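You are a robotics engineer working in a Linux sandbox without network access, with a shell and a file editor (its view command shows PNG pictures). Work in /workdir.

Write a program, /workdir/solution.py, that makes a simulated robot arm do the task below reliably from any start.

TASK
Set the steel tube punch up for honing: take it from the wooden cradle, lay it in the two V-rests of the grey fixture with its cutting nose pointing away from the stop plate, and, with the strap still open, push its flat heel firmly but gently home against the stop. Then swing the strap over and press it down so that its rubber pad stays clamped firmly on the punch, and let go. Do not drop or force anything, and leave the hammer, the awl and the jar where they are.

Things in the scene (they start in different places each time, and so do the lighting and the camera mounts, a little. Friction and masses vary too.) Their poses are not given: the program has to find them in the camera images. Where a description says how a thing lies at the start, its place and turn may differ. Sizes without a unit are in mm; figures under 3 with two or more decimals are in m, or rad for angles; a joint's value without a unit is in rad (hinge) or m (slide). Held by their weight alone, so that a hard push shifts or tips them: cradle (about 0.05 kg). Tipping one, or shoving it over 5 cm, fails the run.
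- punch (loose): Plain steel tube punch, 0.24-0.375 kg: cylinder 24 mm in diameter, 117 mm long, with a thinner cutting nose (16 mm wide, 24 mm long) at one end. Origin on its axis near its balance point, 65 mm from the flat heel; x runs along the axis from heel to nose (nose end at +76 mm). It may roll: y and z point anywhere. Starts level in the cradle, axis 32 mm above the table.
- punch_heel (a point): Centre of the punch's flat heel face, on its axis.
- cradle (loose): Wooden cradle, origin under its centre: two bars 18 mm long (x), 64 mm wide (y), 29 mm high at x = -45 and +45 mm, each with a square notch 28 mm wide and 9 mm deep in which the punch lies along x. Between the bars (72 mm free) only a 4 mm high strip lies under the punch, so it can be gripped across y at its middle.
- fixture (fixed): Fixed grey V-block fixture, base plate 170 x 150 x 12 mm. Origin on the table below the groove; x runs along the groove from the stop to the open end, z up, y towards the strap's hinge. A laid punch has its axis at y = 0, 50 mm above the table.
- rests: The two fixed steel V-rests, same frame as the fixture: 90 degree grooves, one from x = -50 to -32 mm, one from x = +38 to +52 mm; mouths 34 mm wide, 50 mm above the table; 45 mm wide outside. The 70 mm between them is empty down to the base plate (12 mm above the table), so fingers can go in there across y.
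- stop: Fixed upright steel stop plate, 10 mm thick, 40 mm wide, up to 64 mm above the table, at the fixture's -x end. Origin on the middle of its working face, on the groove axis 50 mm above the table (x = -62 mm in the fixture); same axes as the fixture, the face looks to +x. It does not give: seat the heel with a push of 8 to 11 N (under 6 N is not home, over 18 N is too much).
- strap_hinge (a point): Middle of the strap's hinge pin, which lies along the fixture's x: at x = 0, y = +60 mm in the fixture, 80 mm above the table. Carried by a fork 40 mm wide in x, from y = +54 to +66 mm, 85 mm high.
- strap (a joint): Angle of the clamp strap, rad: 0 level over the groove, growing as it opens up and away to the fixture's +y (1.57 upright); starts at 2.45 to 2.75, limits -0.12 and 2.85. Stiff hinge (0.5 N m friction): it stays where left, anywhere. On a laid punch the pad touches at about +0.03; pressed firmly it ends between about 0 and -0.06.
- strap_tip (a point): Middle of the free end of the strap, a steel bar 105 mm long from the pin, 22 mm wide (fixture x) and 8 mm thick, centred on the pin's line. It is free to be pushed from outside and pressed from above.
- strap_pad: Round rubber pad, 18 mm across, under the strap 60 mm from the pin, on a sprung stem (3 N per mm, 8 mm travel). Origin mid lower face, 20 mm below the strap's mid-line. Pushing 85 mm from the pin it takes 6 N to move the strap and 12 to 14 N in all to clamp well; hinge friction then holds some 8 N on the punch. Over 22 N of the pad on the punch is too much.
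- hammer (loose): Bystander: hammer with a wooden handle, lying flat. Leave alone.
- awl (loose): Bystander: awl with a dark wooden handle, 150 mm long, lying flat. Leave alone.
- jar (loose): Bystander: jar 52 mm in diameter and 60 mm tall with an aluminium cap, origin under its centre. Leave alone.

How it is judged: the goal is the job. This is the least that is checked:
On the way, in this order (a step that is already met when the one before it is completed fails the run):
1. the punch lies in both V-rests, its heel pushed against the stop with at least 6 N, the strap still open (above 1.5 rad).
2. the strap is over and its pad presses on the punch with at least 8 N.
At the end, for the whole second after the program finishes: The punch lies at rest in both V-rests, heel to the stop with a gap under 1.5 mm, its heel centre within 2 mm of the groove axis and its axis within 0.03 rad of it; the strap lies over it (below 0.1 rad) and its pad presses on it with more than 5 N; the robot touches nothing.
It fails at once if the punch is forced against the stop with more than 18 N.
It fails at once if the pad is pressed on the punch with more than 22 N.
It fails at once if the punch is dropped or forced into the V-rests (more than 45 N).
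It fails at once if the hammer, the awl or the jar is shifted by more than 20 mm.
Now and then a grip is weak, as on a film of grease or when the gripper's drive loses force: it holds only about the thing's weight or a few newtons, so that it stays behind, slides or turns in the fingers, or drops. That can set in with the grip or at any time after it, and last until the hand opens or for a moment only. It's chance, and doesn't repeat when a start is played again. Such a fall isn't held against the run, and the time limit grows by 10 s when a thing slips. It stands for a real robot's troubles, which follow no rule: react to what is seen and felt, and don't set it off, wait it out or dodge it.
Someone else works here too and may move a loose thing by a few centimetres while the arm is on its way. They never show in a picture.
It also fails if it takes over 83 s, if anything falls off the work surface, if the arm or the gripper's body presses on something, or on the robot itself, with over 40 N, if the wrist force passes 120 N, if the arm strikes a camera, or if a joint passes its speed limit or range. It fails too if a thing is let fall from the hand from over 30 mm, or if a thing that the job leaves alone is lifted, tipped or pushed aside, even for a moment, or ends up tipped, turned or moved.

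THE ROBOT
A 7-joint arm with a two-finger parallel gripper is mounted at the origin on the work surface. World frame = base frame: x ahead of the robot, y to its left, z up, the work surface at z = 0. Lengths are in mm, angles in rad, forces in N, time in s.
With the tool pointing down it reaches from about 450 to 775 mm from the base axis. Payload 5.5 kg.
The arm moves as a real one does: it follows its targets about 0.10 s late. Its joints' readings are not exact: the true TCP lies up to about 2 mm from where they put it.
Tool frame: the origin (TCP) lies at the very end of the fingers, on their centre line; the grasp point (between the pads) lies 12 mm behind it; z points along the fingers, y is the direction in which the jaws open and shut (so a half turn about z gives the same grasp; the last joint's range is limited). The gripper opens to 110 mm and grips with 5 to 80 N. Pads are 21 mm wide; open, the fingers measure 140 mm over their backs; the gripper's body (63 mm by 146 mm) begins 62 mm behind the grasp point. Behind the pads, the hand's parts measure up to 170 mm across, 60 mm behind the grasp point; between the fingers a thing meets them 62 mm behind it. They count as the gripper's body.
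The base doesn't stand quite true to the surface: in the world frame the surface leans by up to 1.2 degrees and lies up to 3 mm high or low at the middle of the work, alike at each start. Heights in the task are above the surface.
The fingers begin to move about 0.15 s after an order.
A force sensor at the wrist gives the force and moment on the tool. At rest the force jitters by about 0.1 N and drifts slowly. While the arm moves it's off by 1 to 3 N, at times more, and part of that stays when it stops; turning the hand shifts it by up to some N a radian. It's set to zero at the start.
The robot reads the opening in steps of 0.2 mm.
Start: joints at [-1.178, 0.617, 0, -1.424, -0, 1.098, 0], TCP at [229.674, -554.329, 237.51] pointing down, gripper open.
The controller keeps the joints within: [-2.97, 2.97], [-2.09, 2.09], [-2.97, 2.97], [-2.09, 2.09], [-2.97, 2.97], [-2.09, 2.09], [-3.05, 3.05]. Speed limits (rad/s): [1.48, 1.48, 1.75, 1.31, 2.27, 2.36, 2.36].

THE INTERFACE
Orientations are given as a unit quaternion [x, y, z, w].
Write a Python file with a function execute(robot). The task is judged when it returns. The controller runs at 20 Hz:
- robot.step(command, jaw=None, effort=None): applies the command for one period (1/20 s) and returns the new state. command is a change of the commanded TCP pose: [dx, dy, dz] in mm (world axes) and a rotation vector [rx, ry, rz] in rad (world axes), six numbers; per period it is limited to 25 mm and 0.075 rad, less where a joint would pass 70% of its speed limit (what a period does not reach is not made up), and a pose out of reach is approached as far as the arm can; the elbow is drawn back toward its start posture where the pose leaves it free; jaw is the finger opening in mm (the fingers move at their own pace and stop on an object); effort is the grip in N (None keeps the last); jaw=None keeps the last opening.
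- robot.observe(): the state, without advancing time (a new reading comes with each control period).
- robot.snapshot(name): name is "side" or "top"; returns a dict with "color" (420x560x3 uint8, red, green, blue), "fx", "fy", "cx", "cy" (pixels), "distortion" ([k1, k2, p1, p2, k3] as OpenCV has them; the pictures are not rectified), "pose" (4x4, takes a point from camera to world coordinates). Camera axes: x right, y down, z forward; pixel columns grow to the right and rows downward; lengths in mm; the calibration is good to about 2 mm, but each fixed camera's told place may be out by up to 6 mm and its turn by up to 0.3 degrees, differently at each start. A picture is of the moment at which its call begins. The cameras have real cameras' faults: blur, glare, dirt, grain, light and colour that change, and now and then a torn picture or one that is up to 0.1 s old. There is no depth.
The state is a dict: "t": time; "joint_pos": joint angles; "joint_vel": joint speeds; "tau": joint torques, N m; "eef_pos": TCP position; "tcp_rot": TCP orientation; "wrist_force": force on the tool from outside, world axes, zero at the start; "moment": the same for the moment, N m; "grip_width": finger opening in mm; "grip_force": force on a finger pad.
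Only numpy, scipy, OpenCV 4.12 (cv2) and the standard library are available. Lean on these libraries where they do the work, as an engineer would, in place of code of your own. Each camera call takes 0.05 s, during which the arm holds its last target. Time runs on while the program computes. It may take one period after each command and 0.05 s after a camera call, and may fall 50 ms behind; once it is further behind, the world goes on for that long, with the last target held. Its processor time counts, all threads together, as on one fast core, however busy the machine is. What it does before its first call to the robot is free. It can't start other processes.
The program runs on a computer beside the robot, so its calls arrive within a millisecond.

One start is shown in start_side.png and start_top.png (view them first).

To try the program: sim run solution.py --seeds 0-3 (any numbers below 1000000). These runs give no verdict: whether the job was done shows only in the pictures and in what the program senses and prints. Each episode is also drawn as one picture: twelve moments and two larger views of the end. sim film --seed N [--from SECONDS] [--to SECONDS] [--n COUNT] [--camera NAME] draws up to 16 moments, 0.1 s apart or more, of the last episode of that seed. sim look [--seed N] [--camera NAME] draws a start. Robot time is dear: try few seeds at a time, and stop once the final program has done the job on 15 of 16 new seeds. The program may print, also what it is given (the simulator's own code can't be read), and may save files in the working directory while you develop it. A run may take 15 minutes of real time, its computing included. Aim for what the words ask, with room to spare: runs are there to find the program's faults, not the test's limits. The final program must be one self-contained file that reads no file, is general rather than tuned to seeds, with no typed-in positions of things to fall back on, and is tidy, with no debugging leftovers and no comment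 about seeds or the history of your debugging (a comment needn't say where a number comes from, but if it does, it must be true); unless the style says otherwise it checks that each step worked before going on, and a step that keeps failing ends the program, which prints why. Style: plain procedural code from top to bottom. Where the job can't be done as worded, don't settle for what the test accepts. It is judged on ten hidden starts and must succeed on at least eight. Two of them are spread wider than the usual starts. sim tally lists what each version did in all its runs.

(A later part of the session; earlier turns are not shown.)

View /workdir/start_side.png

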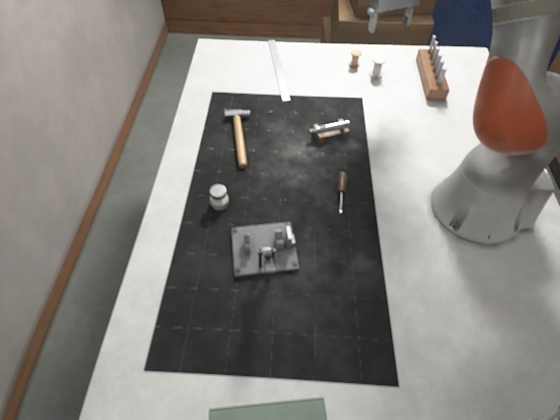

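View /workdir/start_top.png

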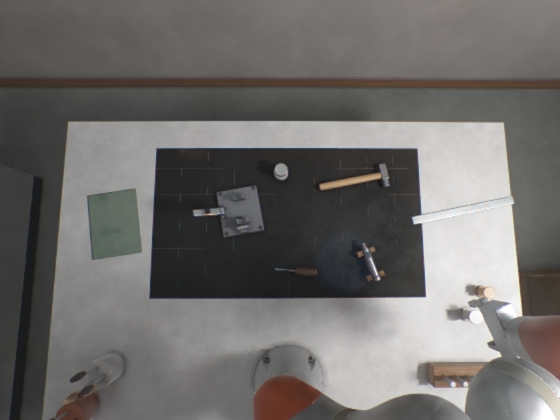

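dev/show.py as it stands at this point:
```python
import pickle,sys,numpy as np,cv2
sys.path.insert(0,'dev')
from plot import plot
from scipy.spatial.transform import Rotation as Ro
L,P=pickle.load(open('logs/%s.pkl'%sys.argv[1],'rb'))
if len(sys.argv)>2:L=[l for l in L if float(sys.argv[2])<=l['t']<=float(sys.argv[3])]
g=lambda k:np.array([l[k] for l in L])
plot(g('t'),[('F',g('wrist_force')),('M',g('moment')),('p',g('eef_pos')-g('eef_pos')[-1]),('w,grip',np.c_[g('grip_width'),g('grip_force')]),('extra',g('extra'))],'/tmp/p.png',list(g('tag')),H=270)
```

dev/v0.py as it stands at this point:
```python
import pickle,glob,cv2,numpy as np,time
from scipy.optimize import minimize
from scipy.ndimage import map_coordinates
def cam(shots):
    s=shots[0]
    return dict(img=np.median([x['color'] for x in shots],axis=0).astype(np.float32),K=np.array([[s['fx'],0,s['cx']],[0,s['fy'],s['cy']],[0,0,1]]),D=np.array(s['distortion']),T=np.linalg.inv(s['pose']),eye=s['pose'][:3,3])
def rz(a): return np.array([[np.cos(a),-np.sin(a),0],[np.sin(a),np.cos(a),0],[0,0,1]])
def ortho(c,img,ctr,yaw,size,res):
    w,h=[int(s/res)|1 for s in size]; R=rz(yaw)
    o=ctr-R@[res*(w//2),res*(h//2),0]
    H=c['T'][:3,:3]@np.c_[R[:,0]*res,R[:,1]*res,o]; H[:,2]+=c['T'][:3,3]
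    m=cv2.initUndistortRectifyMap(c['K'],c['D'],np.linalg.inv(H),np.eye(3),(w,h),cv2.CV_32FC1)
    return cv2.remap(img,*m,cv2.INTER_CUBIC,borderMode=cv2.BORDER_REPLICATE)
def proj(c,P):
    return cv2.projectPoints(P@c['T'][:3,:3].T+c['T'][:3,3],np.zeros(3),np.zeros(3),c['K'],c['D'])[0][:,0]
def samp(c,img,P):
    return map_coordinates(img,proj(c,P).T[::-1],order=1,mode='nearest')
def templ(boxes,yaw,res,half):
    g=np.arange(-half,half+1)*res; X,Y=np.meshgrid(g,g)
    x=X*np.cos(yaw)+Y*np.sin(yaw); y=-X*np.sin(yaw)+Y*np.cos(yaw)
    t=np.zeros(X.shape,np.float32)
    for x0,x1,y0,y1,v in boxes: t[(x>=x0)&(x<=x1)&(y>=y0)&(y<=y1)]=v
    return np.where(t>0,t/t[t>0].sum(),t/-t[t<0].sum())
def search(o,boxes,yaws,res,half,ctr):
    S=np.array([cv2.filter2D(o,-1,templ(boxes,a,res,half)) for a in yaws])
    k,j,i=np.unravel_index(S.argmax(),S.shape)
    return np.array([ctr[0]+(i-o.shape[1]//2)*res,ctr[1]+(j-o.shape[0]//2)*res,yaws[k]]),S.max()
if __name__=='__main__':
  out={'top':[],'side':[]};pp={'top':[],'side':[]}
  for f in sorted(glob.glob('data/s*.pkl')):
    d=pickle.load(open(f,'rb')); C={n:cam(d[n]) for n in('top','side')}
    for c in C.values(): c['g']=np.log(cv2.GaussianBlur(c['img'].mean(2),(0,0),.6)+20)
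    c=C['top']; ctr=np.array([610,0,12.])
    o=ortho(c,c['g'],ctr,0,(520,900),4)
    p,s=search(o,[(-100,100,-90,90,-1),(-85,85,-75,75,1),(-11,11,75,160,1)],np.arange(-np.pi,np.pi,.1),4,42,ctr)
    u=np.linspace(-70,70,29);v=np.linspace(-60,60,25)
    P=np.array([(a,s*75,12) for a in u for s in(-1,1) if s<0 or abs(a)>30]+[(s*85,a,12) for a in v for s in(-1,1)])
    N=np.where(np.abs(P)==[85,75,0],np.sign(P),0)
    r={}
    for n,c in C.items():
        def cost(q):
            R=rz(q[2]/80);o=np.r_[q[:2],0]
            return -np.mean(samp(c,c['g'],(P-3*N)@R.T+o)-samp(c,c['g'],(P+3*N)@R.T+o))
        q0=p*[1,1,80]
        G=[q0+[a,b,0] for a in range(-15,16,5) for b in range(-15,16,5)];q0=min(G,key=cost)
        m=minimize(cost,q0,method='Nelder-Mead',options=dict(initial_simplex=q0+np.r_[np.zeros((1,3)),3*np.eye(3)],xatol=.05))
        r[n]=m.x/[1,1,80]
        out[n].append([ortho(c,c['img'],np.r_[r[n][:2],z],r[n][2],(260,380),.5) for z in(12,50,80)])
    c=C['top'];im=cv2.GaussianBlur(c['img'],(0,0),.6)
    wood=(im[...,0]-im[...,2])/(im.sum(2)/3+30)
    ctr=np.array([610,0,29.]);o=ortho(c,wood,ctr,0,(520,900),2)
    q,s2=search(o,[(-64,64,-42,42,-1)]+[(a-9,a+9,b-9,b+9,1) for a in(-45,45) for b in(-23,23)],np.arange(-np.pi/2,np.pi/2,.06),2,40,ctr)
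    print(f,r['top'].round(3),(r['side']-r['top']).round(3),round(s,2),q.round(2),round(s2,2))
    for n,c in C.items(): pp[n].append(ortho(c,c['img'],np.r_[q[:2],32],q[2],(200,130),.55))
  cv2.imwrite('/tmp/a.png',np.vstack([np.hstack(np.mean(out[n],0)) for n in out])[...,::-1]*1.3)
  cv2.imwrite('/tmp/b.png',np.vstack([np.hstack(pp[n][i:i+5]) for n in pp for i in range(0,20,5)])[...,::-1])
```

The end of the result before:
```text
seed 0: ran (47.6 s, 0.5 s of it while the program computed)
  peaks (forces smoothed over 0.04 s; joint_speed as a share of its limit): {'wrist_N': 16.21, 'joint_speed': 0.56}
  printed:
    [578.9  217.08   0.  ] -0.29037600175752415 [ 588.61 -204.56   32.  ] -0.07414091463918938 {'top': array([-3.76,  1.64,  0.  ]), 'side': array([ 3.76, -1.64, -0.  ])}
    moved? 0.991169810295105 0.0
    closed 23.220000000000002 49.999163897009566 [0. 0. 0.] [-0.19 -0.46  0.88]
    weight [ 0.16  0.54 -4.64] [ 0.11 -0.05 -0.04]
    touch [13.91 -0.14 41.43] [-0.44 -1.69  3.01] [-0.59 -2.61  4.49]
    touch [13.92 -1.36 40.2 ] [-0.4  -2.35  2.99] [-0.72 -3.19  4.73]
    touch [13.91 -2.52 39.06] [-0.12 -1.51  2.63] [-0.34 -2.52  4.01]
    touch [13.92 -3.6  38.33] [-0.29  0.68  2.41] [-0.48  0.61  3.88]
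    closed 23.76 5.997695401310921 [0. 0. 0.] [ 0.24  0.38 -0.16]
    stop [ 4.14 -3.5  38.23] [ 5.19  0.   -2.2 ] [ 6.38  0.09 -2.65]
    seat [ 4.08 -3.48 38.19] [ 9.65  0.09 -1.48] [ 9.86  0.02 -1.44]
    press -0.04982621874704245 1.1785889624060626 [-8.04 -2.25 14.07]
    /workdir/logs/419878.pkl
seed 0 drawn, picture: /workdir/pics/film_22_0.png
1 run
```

```bash
cd /workdir; python3 dev/show.py 419878; cat > dev/pics.py <<'E'
import pickle,sys,numpy as np,cv2
L,P=pickle.load(open('logs/%s.pkl'%sys.argv[1],'rb'))
ctr=np.array([float(v) for v in sys.argv[2].split(',')]);h=int(sys.argv[3]) if len(sys.argv)>3 else 55
out={'top':[],'side':[]};last={'top':-9,'side':-9}
for t,n,p in P:
    if t-last[n]<.5: continue
    last[n]=t
    q=np.linalg.inv(p['pose'])@np.r_[ctr,1];u,v=p['fx']*q[0]/q[2]+p['cx'],p['fy']*q[1]/q[2]+p['cy']
    im=cv2.resize(cv2.getRectSubPix(p['color'][...,::-1].copy(),(2*h,2*h),(u,v)),(480,480),interpolation=cv2.INTER_CUBIC);cv2.putText(im,'%s %.1f'%(n,t),(5,20),0,.7,(0,255,255));out[n].append(im)
A=out['top']+out['side'];A+=[A[0]*0]*(-len(A)%4)
cv2.imwrite('/tmp/a.png',np.vstack([np.hstack(A[i:i+4]) for i in range(0,len(A),4)]))
E
python3 dev/pics.py 419878 580,230,60
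```

View /tmp/p.png

View /tmp/a.png

View /workdir/pics/film_22_0.png

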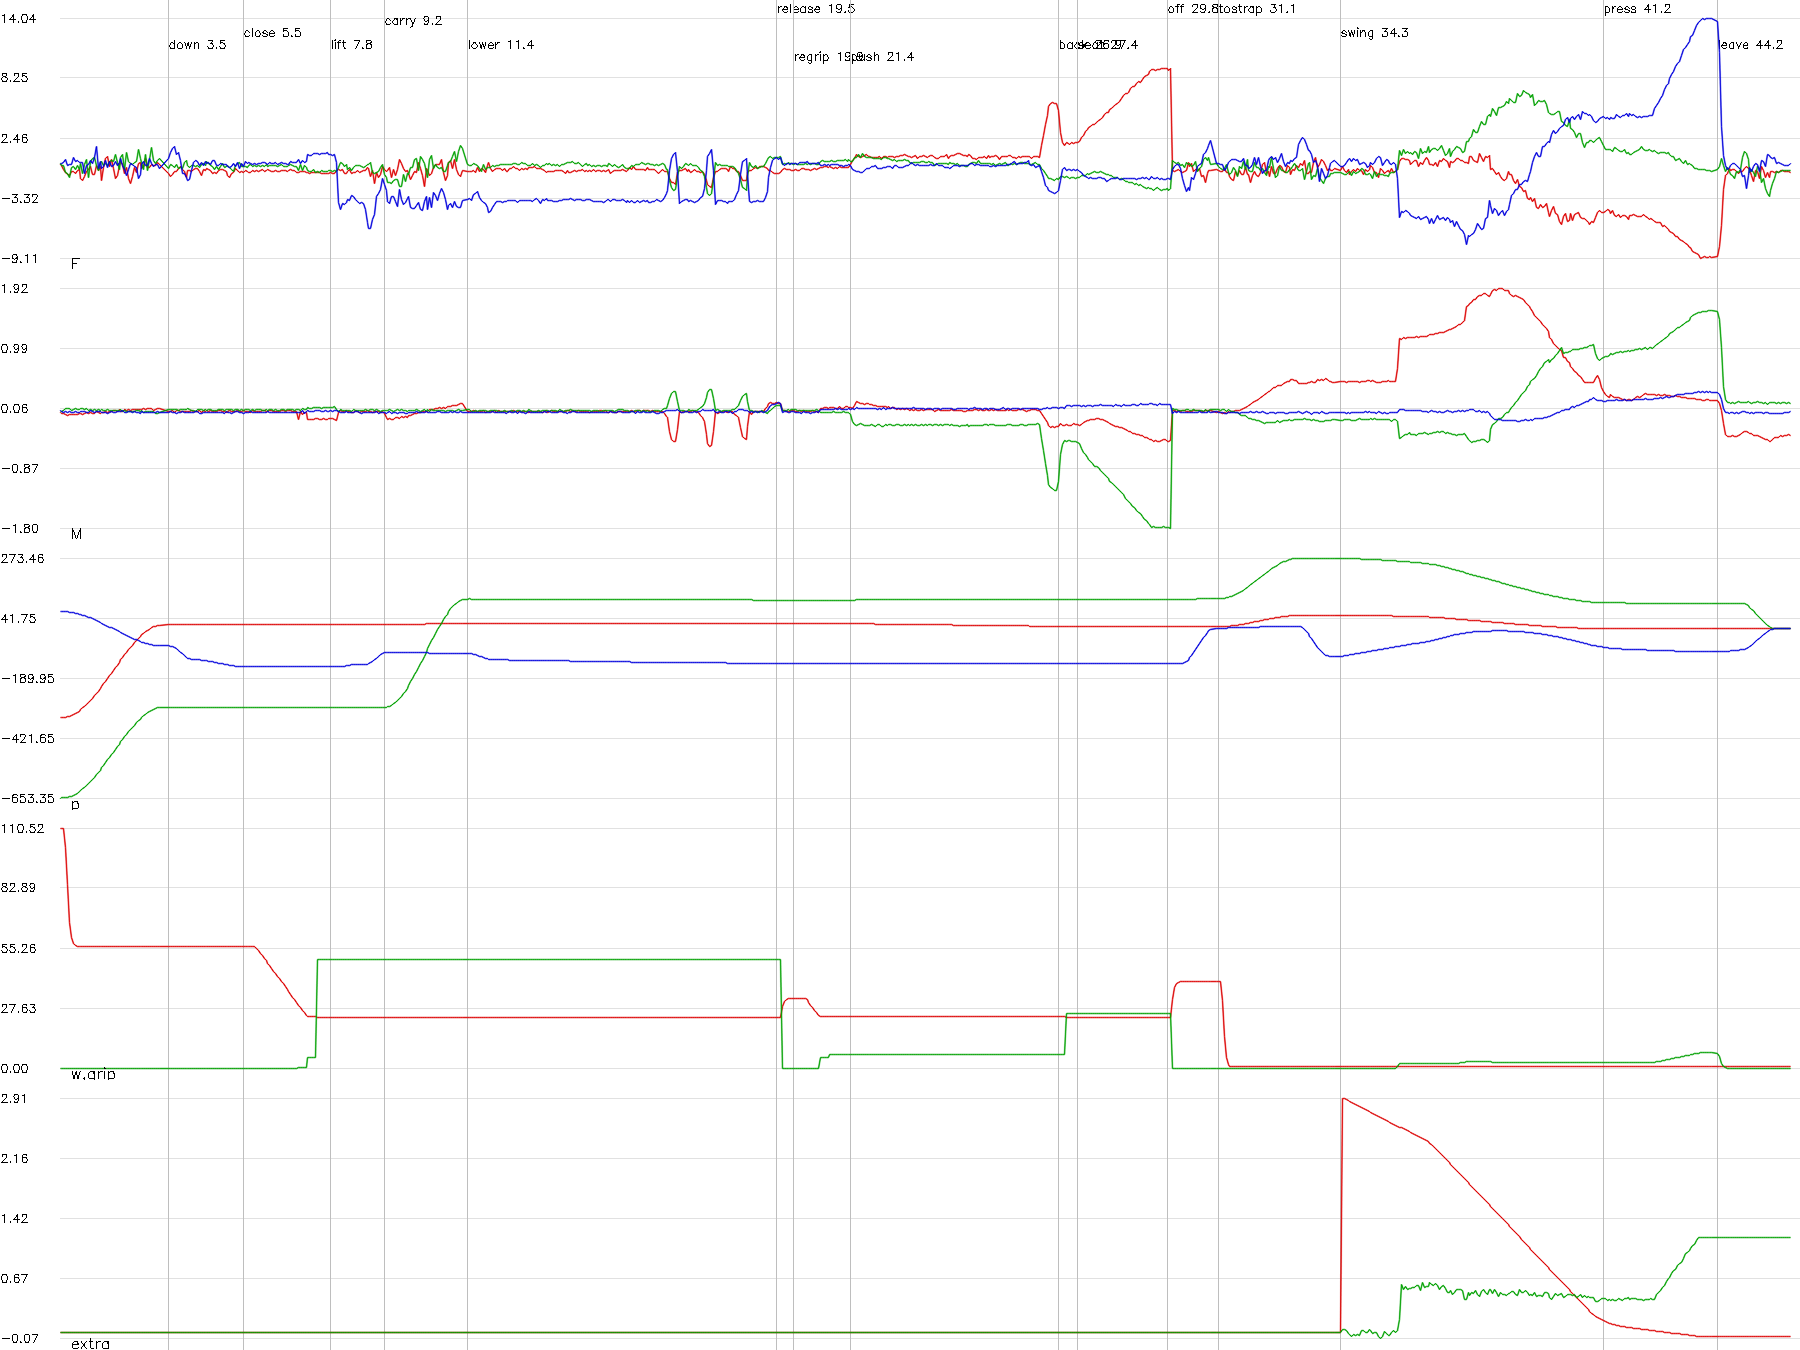

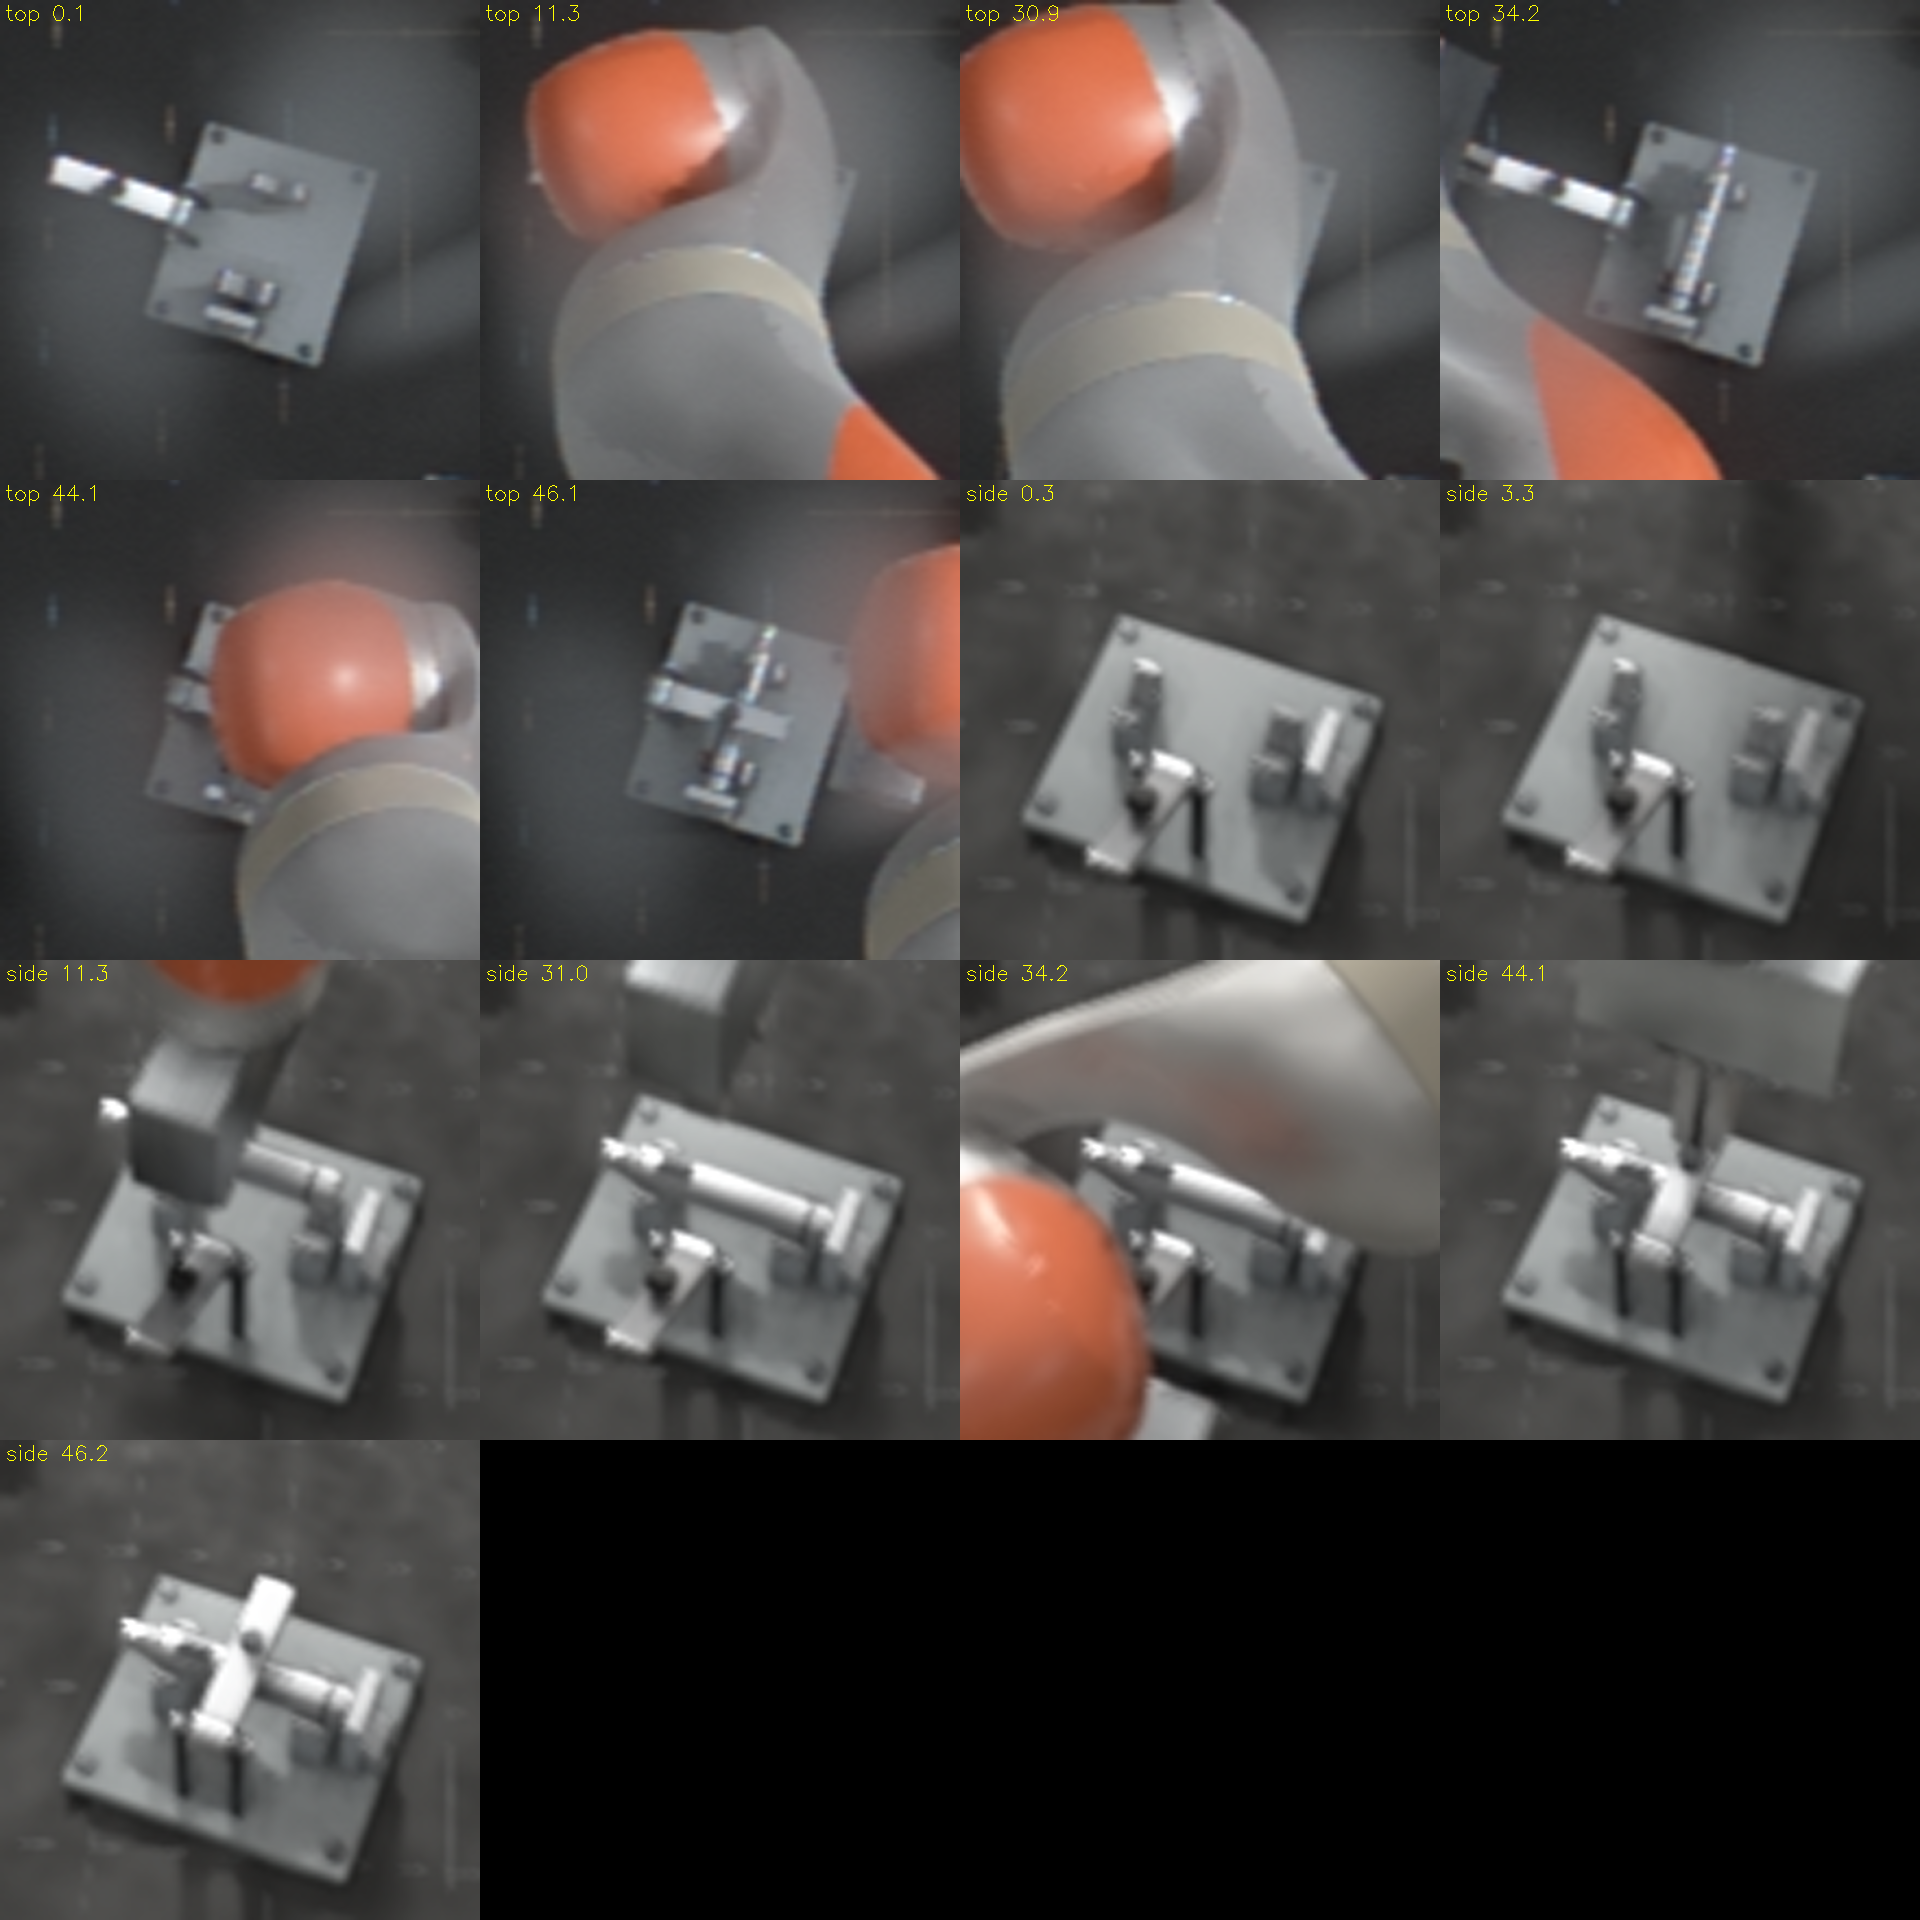

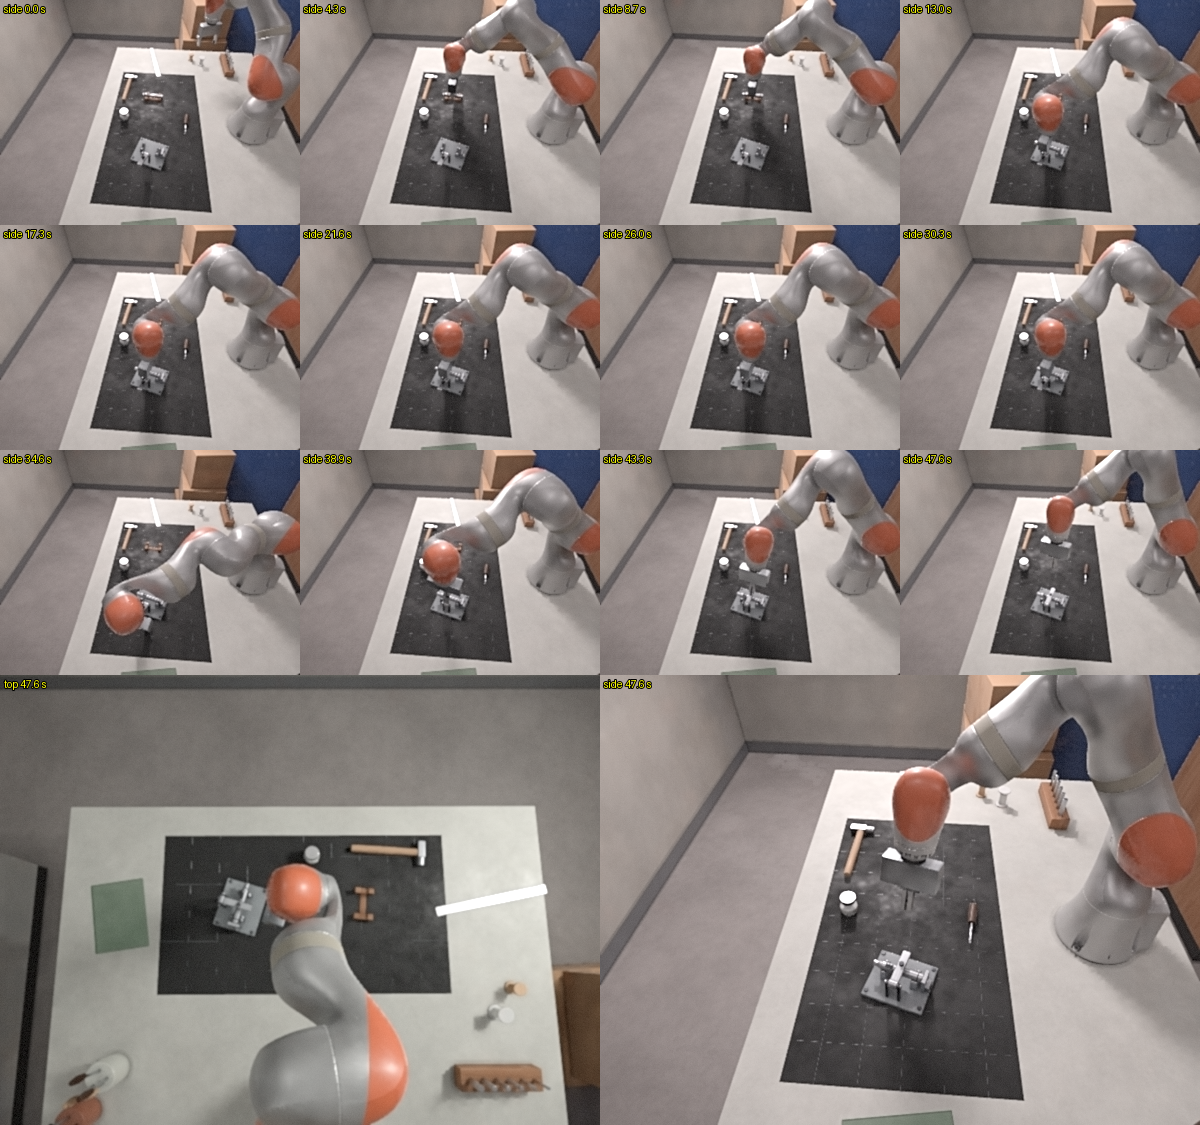

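```bash
cd /workdir; cat dev/head.py dev/body.py > dev/m.py; cd dev; python3 -c "
from m import *
import pickle
np.set_printoptions(precision=2,suppress=True,linewidth=200)
L,P=pickle.load(open('../logs/419878.pkl','rb'))
fx=level_pose([578.9,217.08,-.2904]);fx=(from_frame(fx,[0,-3.48,.19]),fx[1]);arm=SimpleNamespace()
for l in [l for l in L if l['t']>34][::7]:
    read(arm,l);p,R,_=strap_pose(fx,l['extra'][0])
    print(round(l['t'],1),np.array(l['extra']),to_frame(fx,arm.tcp),to_frame(fx,p),(arm.attitude*R.inv()).as_rotvec(),fx[1].inv().apply(arm.force),round(arm.grip,1),arm.joints)
"; cd ..; sim film --seed 0 --from 35 --to 44 --n 6
```

```text
34.0 [0 0] [ -0.09 162.78  67.51] [  0.   -17.85  86.7 ] [-0.58  0.17  0.  ] [-0.35 -1.1   0.01] 0.0 [ 0.62  1.4   0.02 -0.43 -0.24  1.6  -0.62]
34.5 [ 2.87 -0.01] [ -0.02 162.14  71.54] [ -0.   161.98  72.68] [-0.  0.  0.] [-0.28 -0.99  0.37] 0.0 [ 0.62  1.39 -0.   -0.44 -0.23  1.6  -0.63]
34.9 [2.79 0.02] [ -0.01 160.23  81.1 ] [  0.   159.98  82.22] [-0.  0.  0.] [-0.47 -0.62  0.02] 0.0 [ 0.63  1.37 -0.02 -0.46 -0.21  1.6  -0.63]
35.2 [2.7 0. ] [ -0.01 157.61  90.44] [  0.   157.27  91.53] [-0. -0.  0.] [-0.64 -0.96  0.12] 0.0 [ 0.63  1.34 -0.03 -0.48 -0.2   1.6  -0.64]
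35.5 [ 2.62 -0.04] [ -0.01 154.3   99.5 ] [ -0.   153.88 100.56] [-0.  0.  0.] [-0.24 -1.37  0.27] 0.0 [ 0.63  1.32 -0.04 -0.51 -0.19  1.59 -0.64]
35.9 [2.54 0.6 ] [ -0.05 150.44 108.  ] [  0.   149.84 109.24] [ 0. -0.  0.] [ 0.15  0.97 -4.64] 1.9 [ 0.63  1.3  -0.05 -0.54 -0.18  1.59 -0.65]
36.2 [2.45 0.56] [ -0.05 145.82 116.31] [ -0.   145.17 117.52] [0. 0. 0.] [-0.13  1.21 -5.19] 1.9 [ 0.63  1.27 -0.06 -0.57 -0.17  1.58 -0.65]
36.6 [2.36 0.56] [ -0.1  140.51 124.38] [ -0.   139.66 125.7 ] [0. 0. 0.] [-0.29  1.7  -5.38] 1.9 [ 0.63  1.24 -0.07 -0.6  -0.17  1.57 -0.66]
37.0 [2.21 0.57] [ -0.1  130.14 136.89] [ -0.   128.45 138.83] [0. 0. 0.] [-0.34  1.81 -5.24] 2.0 [ 0.62  1.2  -0.08 -0.66 -0.16  1.56 -0.67]
37.3 [2.03 0.5 ] [ -0.09 115.9  149.57] [  0.   113.97 151.2 ] [0. 0. 0.] [-0.22  1.39 -6.07] 2.2 [ 0.62  1.15 -0.09 -0.73 -0.16  1.54 -0.68]
37.6 [1.86 0.5 ] [ -0.11 100.62 158.65] [  0.    98.67 159.65] [ 0. -0.  0.] [-0.65  2.14 -6.94] 2.8 [ 0.61  1.1  -0.09 -0.8  -0.16  1.51 -0.69]
38.0 [1.68 0.51] [ -0.13  85.86 162.77] [ -0.    83.73 163.39] [ 0. -0.  0.] [-0.63  4.1  -6.28] 2.8 [ 0.6   1.06 -0.1  -0.87 -0.16  1.48 -0.7 ]
38.4 [1.51 0.53] [ -0.21  70.78 164.5 ] [ -0.    68.51 164.87] [-0.01  0.    0.  ] [-2.19  4.7  -4.27] 2.7 [ 0.59  1.01 -0.1  -0.96 -0.15  1.41 -0.71]
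38.7 [1.33 0.49] [ -0.26  55.69 164.06] [  0.    53.41 164.04] [-0.01  0.    0.  ] [-2.42  5.38 -4.35] 2.6 [ 0.55  0.93 -0.08 -1.09 -0.13  1.3  -0.74]
39.0 [1.16 0.49] [ -0.31  41.01 161.  ] [ -0.    38.77 160.58] [-0.01  0.    0.  ] [-4.09  5.66 -1.9 ] 2.6 [ 0.51  0.87 -0.06 -1.2  -0.1   1.19 -0.78]
39.4 [0.98 0.5 ] [ -0.36  27.14 155.4 ] [  0.    25.03 154.62] [-0.01  0.    0.  ] [-4.82  4.43  0.79] 2.6 [ 0.45  0.82 -0.04 -1.3  -0.06  1.08 -0.82]
39.8 [0.81 0.48] [ -0.42  14.5  147.44] [ -0.    12.62 146.35] [-0.01  0.    0.  ] [-5.88  3.37  2.29] 2.5 [ 0.4   0.78 -0.01 -1.39 -0.02  0.97 -0.88]
40.1 [0.63 0.48] [ -0.42   3.48 137.4 ] [  0.     1.92 136.06] [-0.01  0.    0.  ] [-6.74  2.14  3.7 ] 2.5 [ 0.33  0.76  0.02 -1.47  0.02  0.87 -0.95]
40.5 [0.46 0.47] [ -0.38  -5.52 125.6 ] [ -0.    -6.76 124.08] [-0.01  0.    0.  ] [-5.54  1.41  4.3 ] 2.5 [ 0.26  0.75  0.07 -1.53  0.07  0.78 -1.02]
40.8 [0.28 0.44] [ -0.4  -12.24 112.43] [ -0.   -13.13 110.78] [-0.01  0.    0.  ] [-5.94  0.27  4.68] 2.5 [ 0.18  0.75  0.13 -1.59  0.13  0.69 -1.11]
41.1 [0.16 0.42] [ -0.31 -15.73 101.56] [ -0.   -16.13 100.49] [-0.  0.  0.] [-5.05  0.68  4.52] 2.4 [ 0.12  0.76  0.16 -1.62  0.16  0.63 -1.17]
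41.5 [0.09 0.4 ] [ -0.34 -16.85  95.52] [ -0.   -17.09  94.94] [0. 0. 0.] [-5.2  -0.05  4.4 ] 2.4 [ 0.12  0.77  0.16 -1.62  0.16  0.62 -1.18]
41.9 [0.06 0.43] [ -0.35 -17.27  92.4 ] [  0.   -17.44  92.08] [0. 0. 0.] [-5.45 -0.62  4.61] 2.4 [ 0.12  0.78  0.16 -1.62  0.17  0.62 -1.18]
42.2 [0.04 0.41] [ -0.38 -17.42  90.5 ] [ -0.   -17.62  90.23] [0. 0. 0.] [-5.28  0.02  4.49] 2.4 [ 0.12  0.78  0.16 -1.62  0.17  0.61 -1.18]
42.5 [0.02 0.41] [ -0.39 -17.57  88.66] [ -0.   -17.76  88.39] [0. 0. 0.] [-5.67 -0.41  5.35] 2.6 [ 0.12  0.79  0.16 -1.62  0.17  0.61 -1.18]
42.9 [-0.    0.67] [ -0.4  -17.68  86.87] [  0.   -17.86  86.54] [0. 0. 0.] [-6.34 -0.91  7.8 ] 3.9 [ 0.12  0.79  0.16 -1.62  0.17  0.61 -1.19]
43.2 [-0.02  0.87] [ -0.39 -17.75  85.07] [  0.   -17.92  84.69] [0. 0. 0.] [-7.07 -2.07 10.5 ] 5.2 [ 0.12  0.79  0.16 -1.62  0.17  0.61 -1.19]
43.6 [-0.04  1.09] [ -0.39 -17.78  83.27] [ -0.   -17.94  82.84] [0. 0. 0.] [-7.93 -3.05 12.93] 6.5 [ 0.12  0.8   0.16 -1.62  0.17  0.6  -1.19]
44.0 [-0.05  1.18] [ -0.39 -17.79  82.55] [ -0.   -17.94  82.31] [0. 0. 0.] [-8.32 -3.36 14.05] 7.1 [ 0.12  0.8   0.16 -1.62  0.17  0.6  -1.19]
44.4 [-0.05  1.18] [ -0.11 -17.91  83.81] [ -0.   -17.94  82.31] [0. 0. 0.] [-0.87 -1.05 -0.2 ] 0.1 [ 0.12  0.79  0.16 -1.62  0.17  0.6  -1.19]
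44.8 [-0.05  1.18] [  0.01 -17.95  89.7 ] [ -0.   -17.94  82.31] [ 0. -0.  0.] [-0.72 -1.11 -0.42] 0.0 [ 0.12  0.78  0.16 -1.62  0.17  0.61 -1.19]
45.1 [-0.05  1.18] [  6.4  -39.62 108.43] [ -0.   -17.94  82.31] [0. 0. 0.] [-0.93 -0.9  -0.77] 0.0 [ 0.08  0.74  0.16 -1.64  0.17  0.65 -1.22]
45.5 [-0.05  1.18] [ 23.08 -94.54 154.27] [ -0.   -17.94  82.31] [-0. -0. -0.] [-0.55 -2.7  -0.29] 0.0 [-0.03  0.65  0.17 -1.65  0.18  0.74 -1.3 ]
45.8 [-0.05  1.18] [  28.68 -113.74  170.28] [ -0.   -17.94  82.31] [-0. -0. -0.] [-0.54 -1.11  0.05] 0.0 [-0.06  0.62  0.17 -1.65  0.19  0.78 -1.34]
picture: /workdir/pics/part_0_0.png
```

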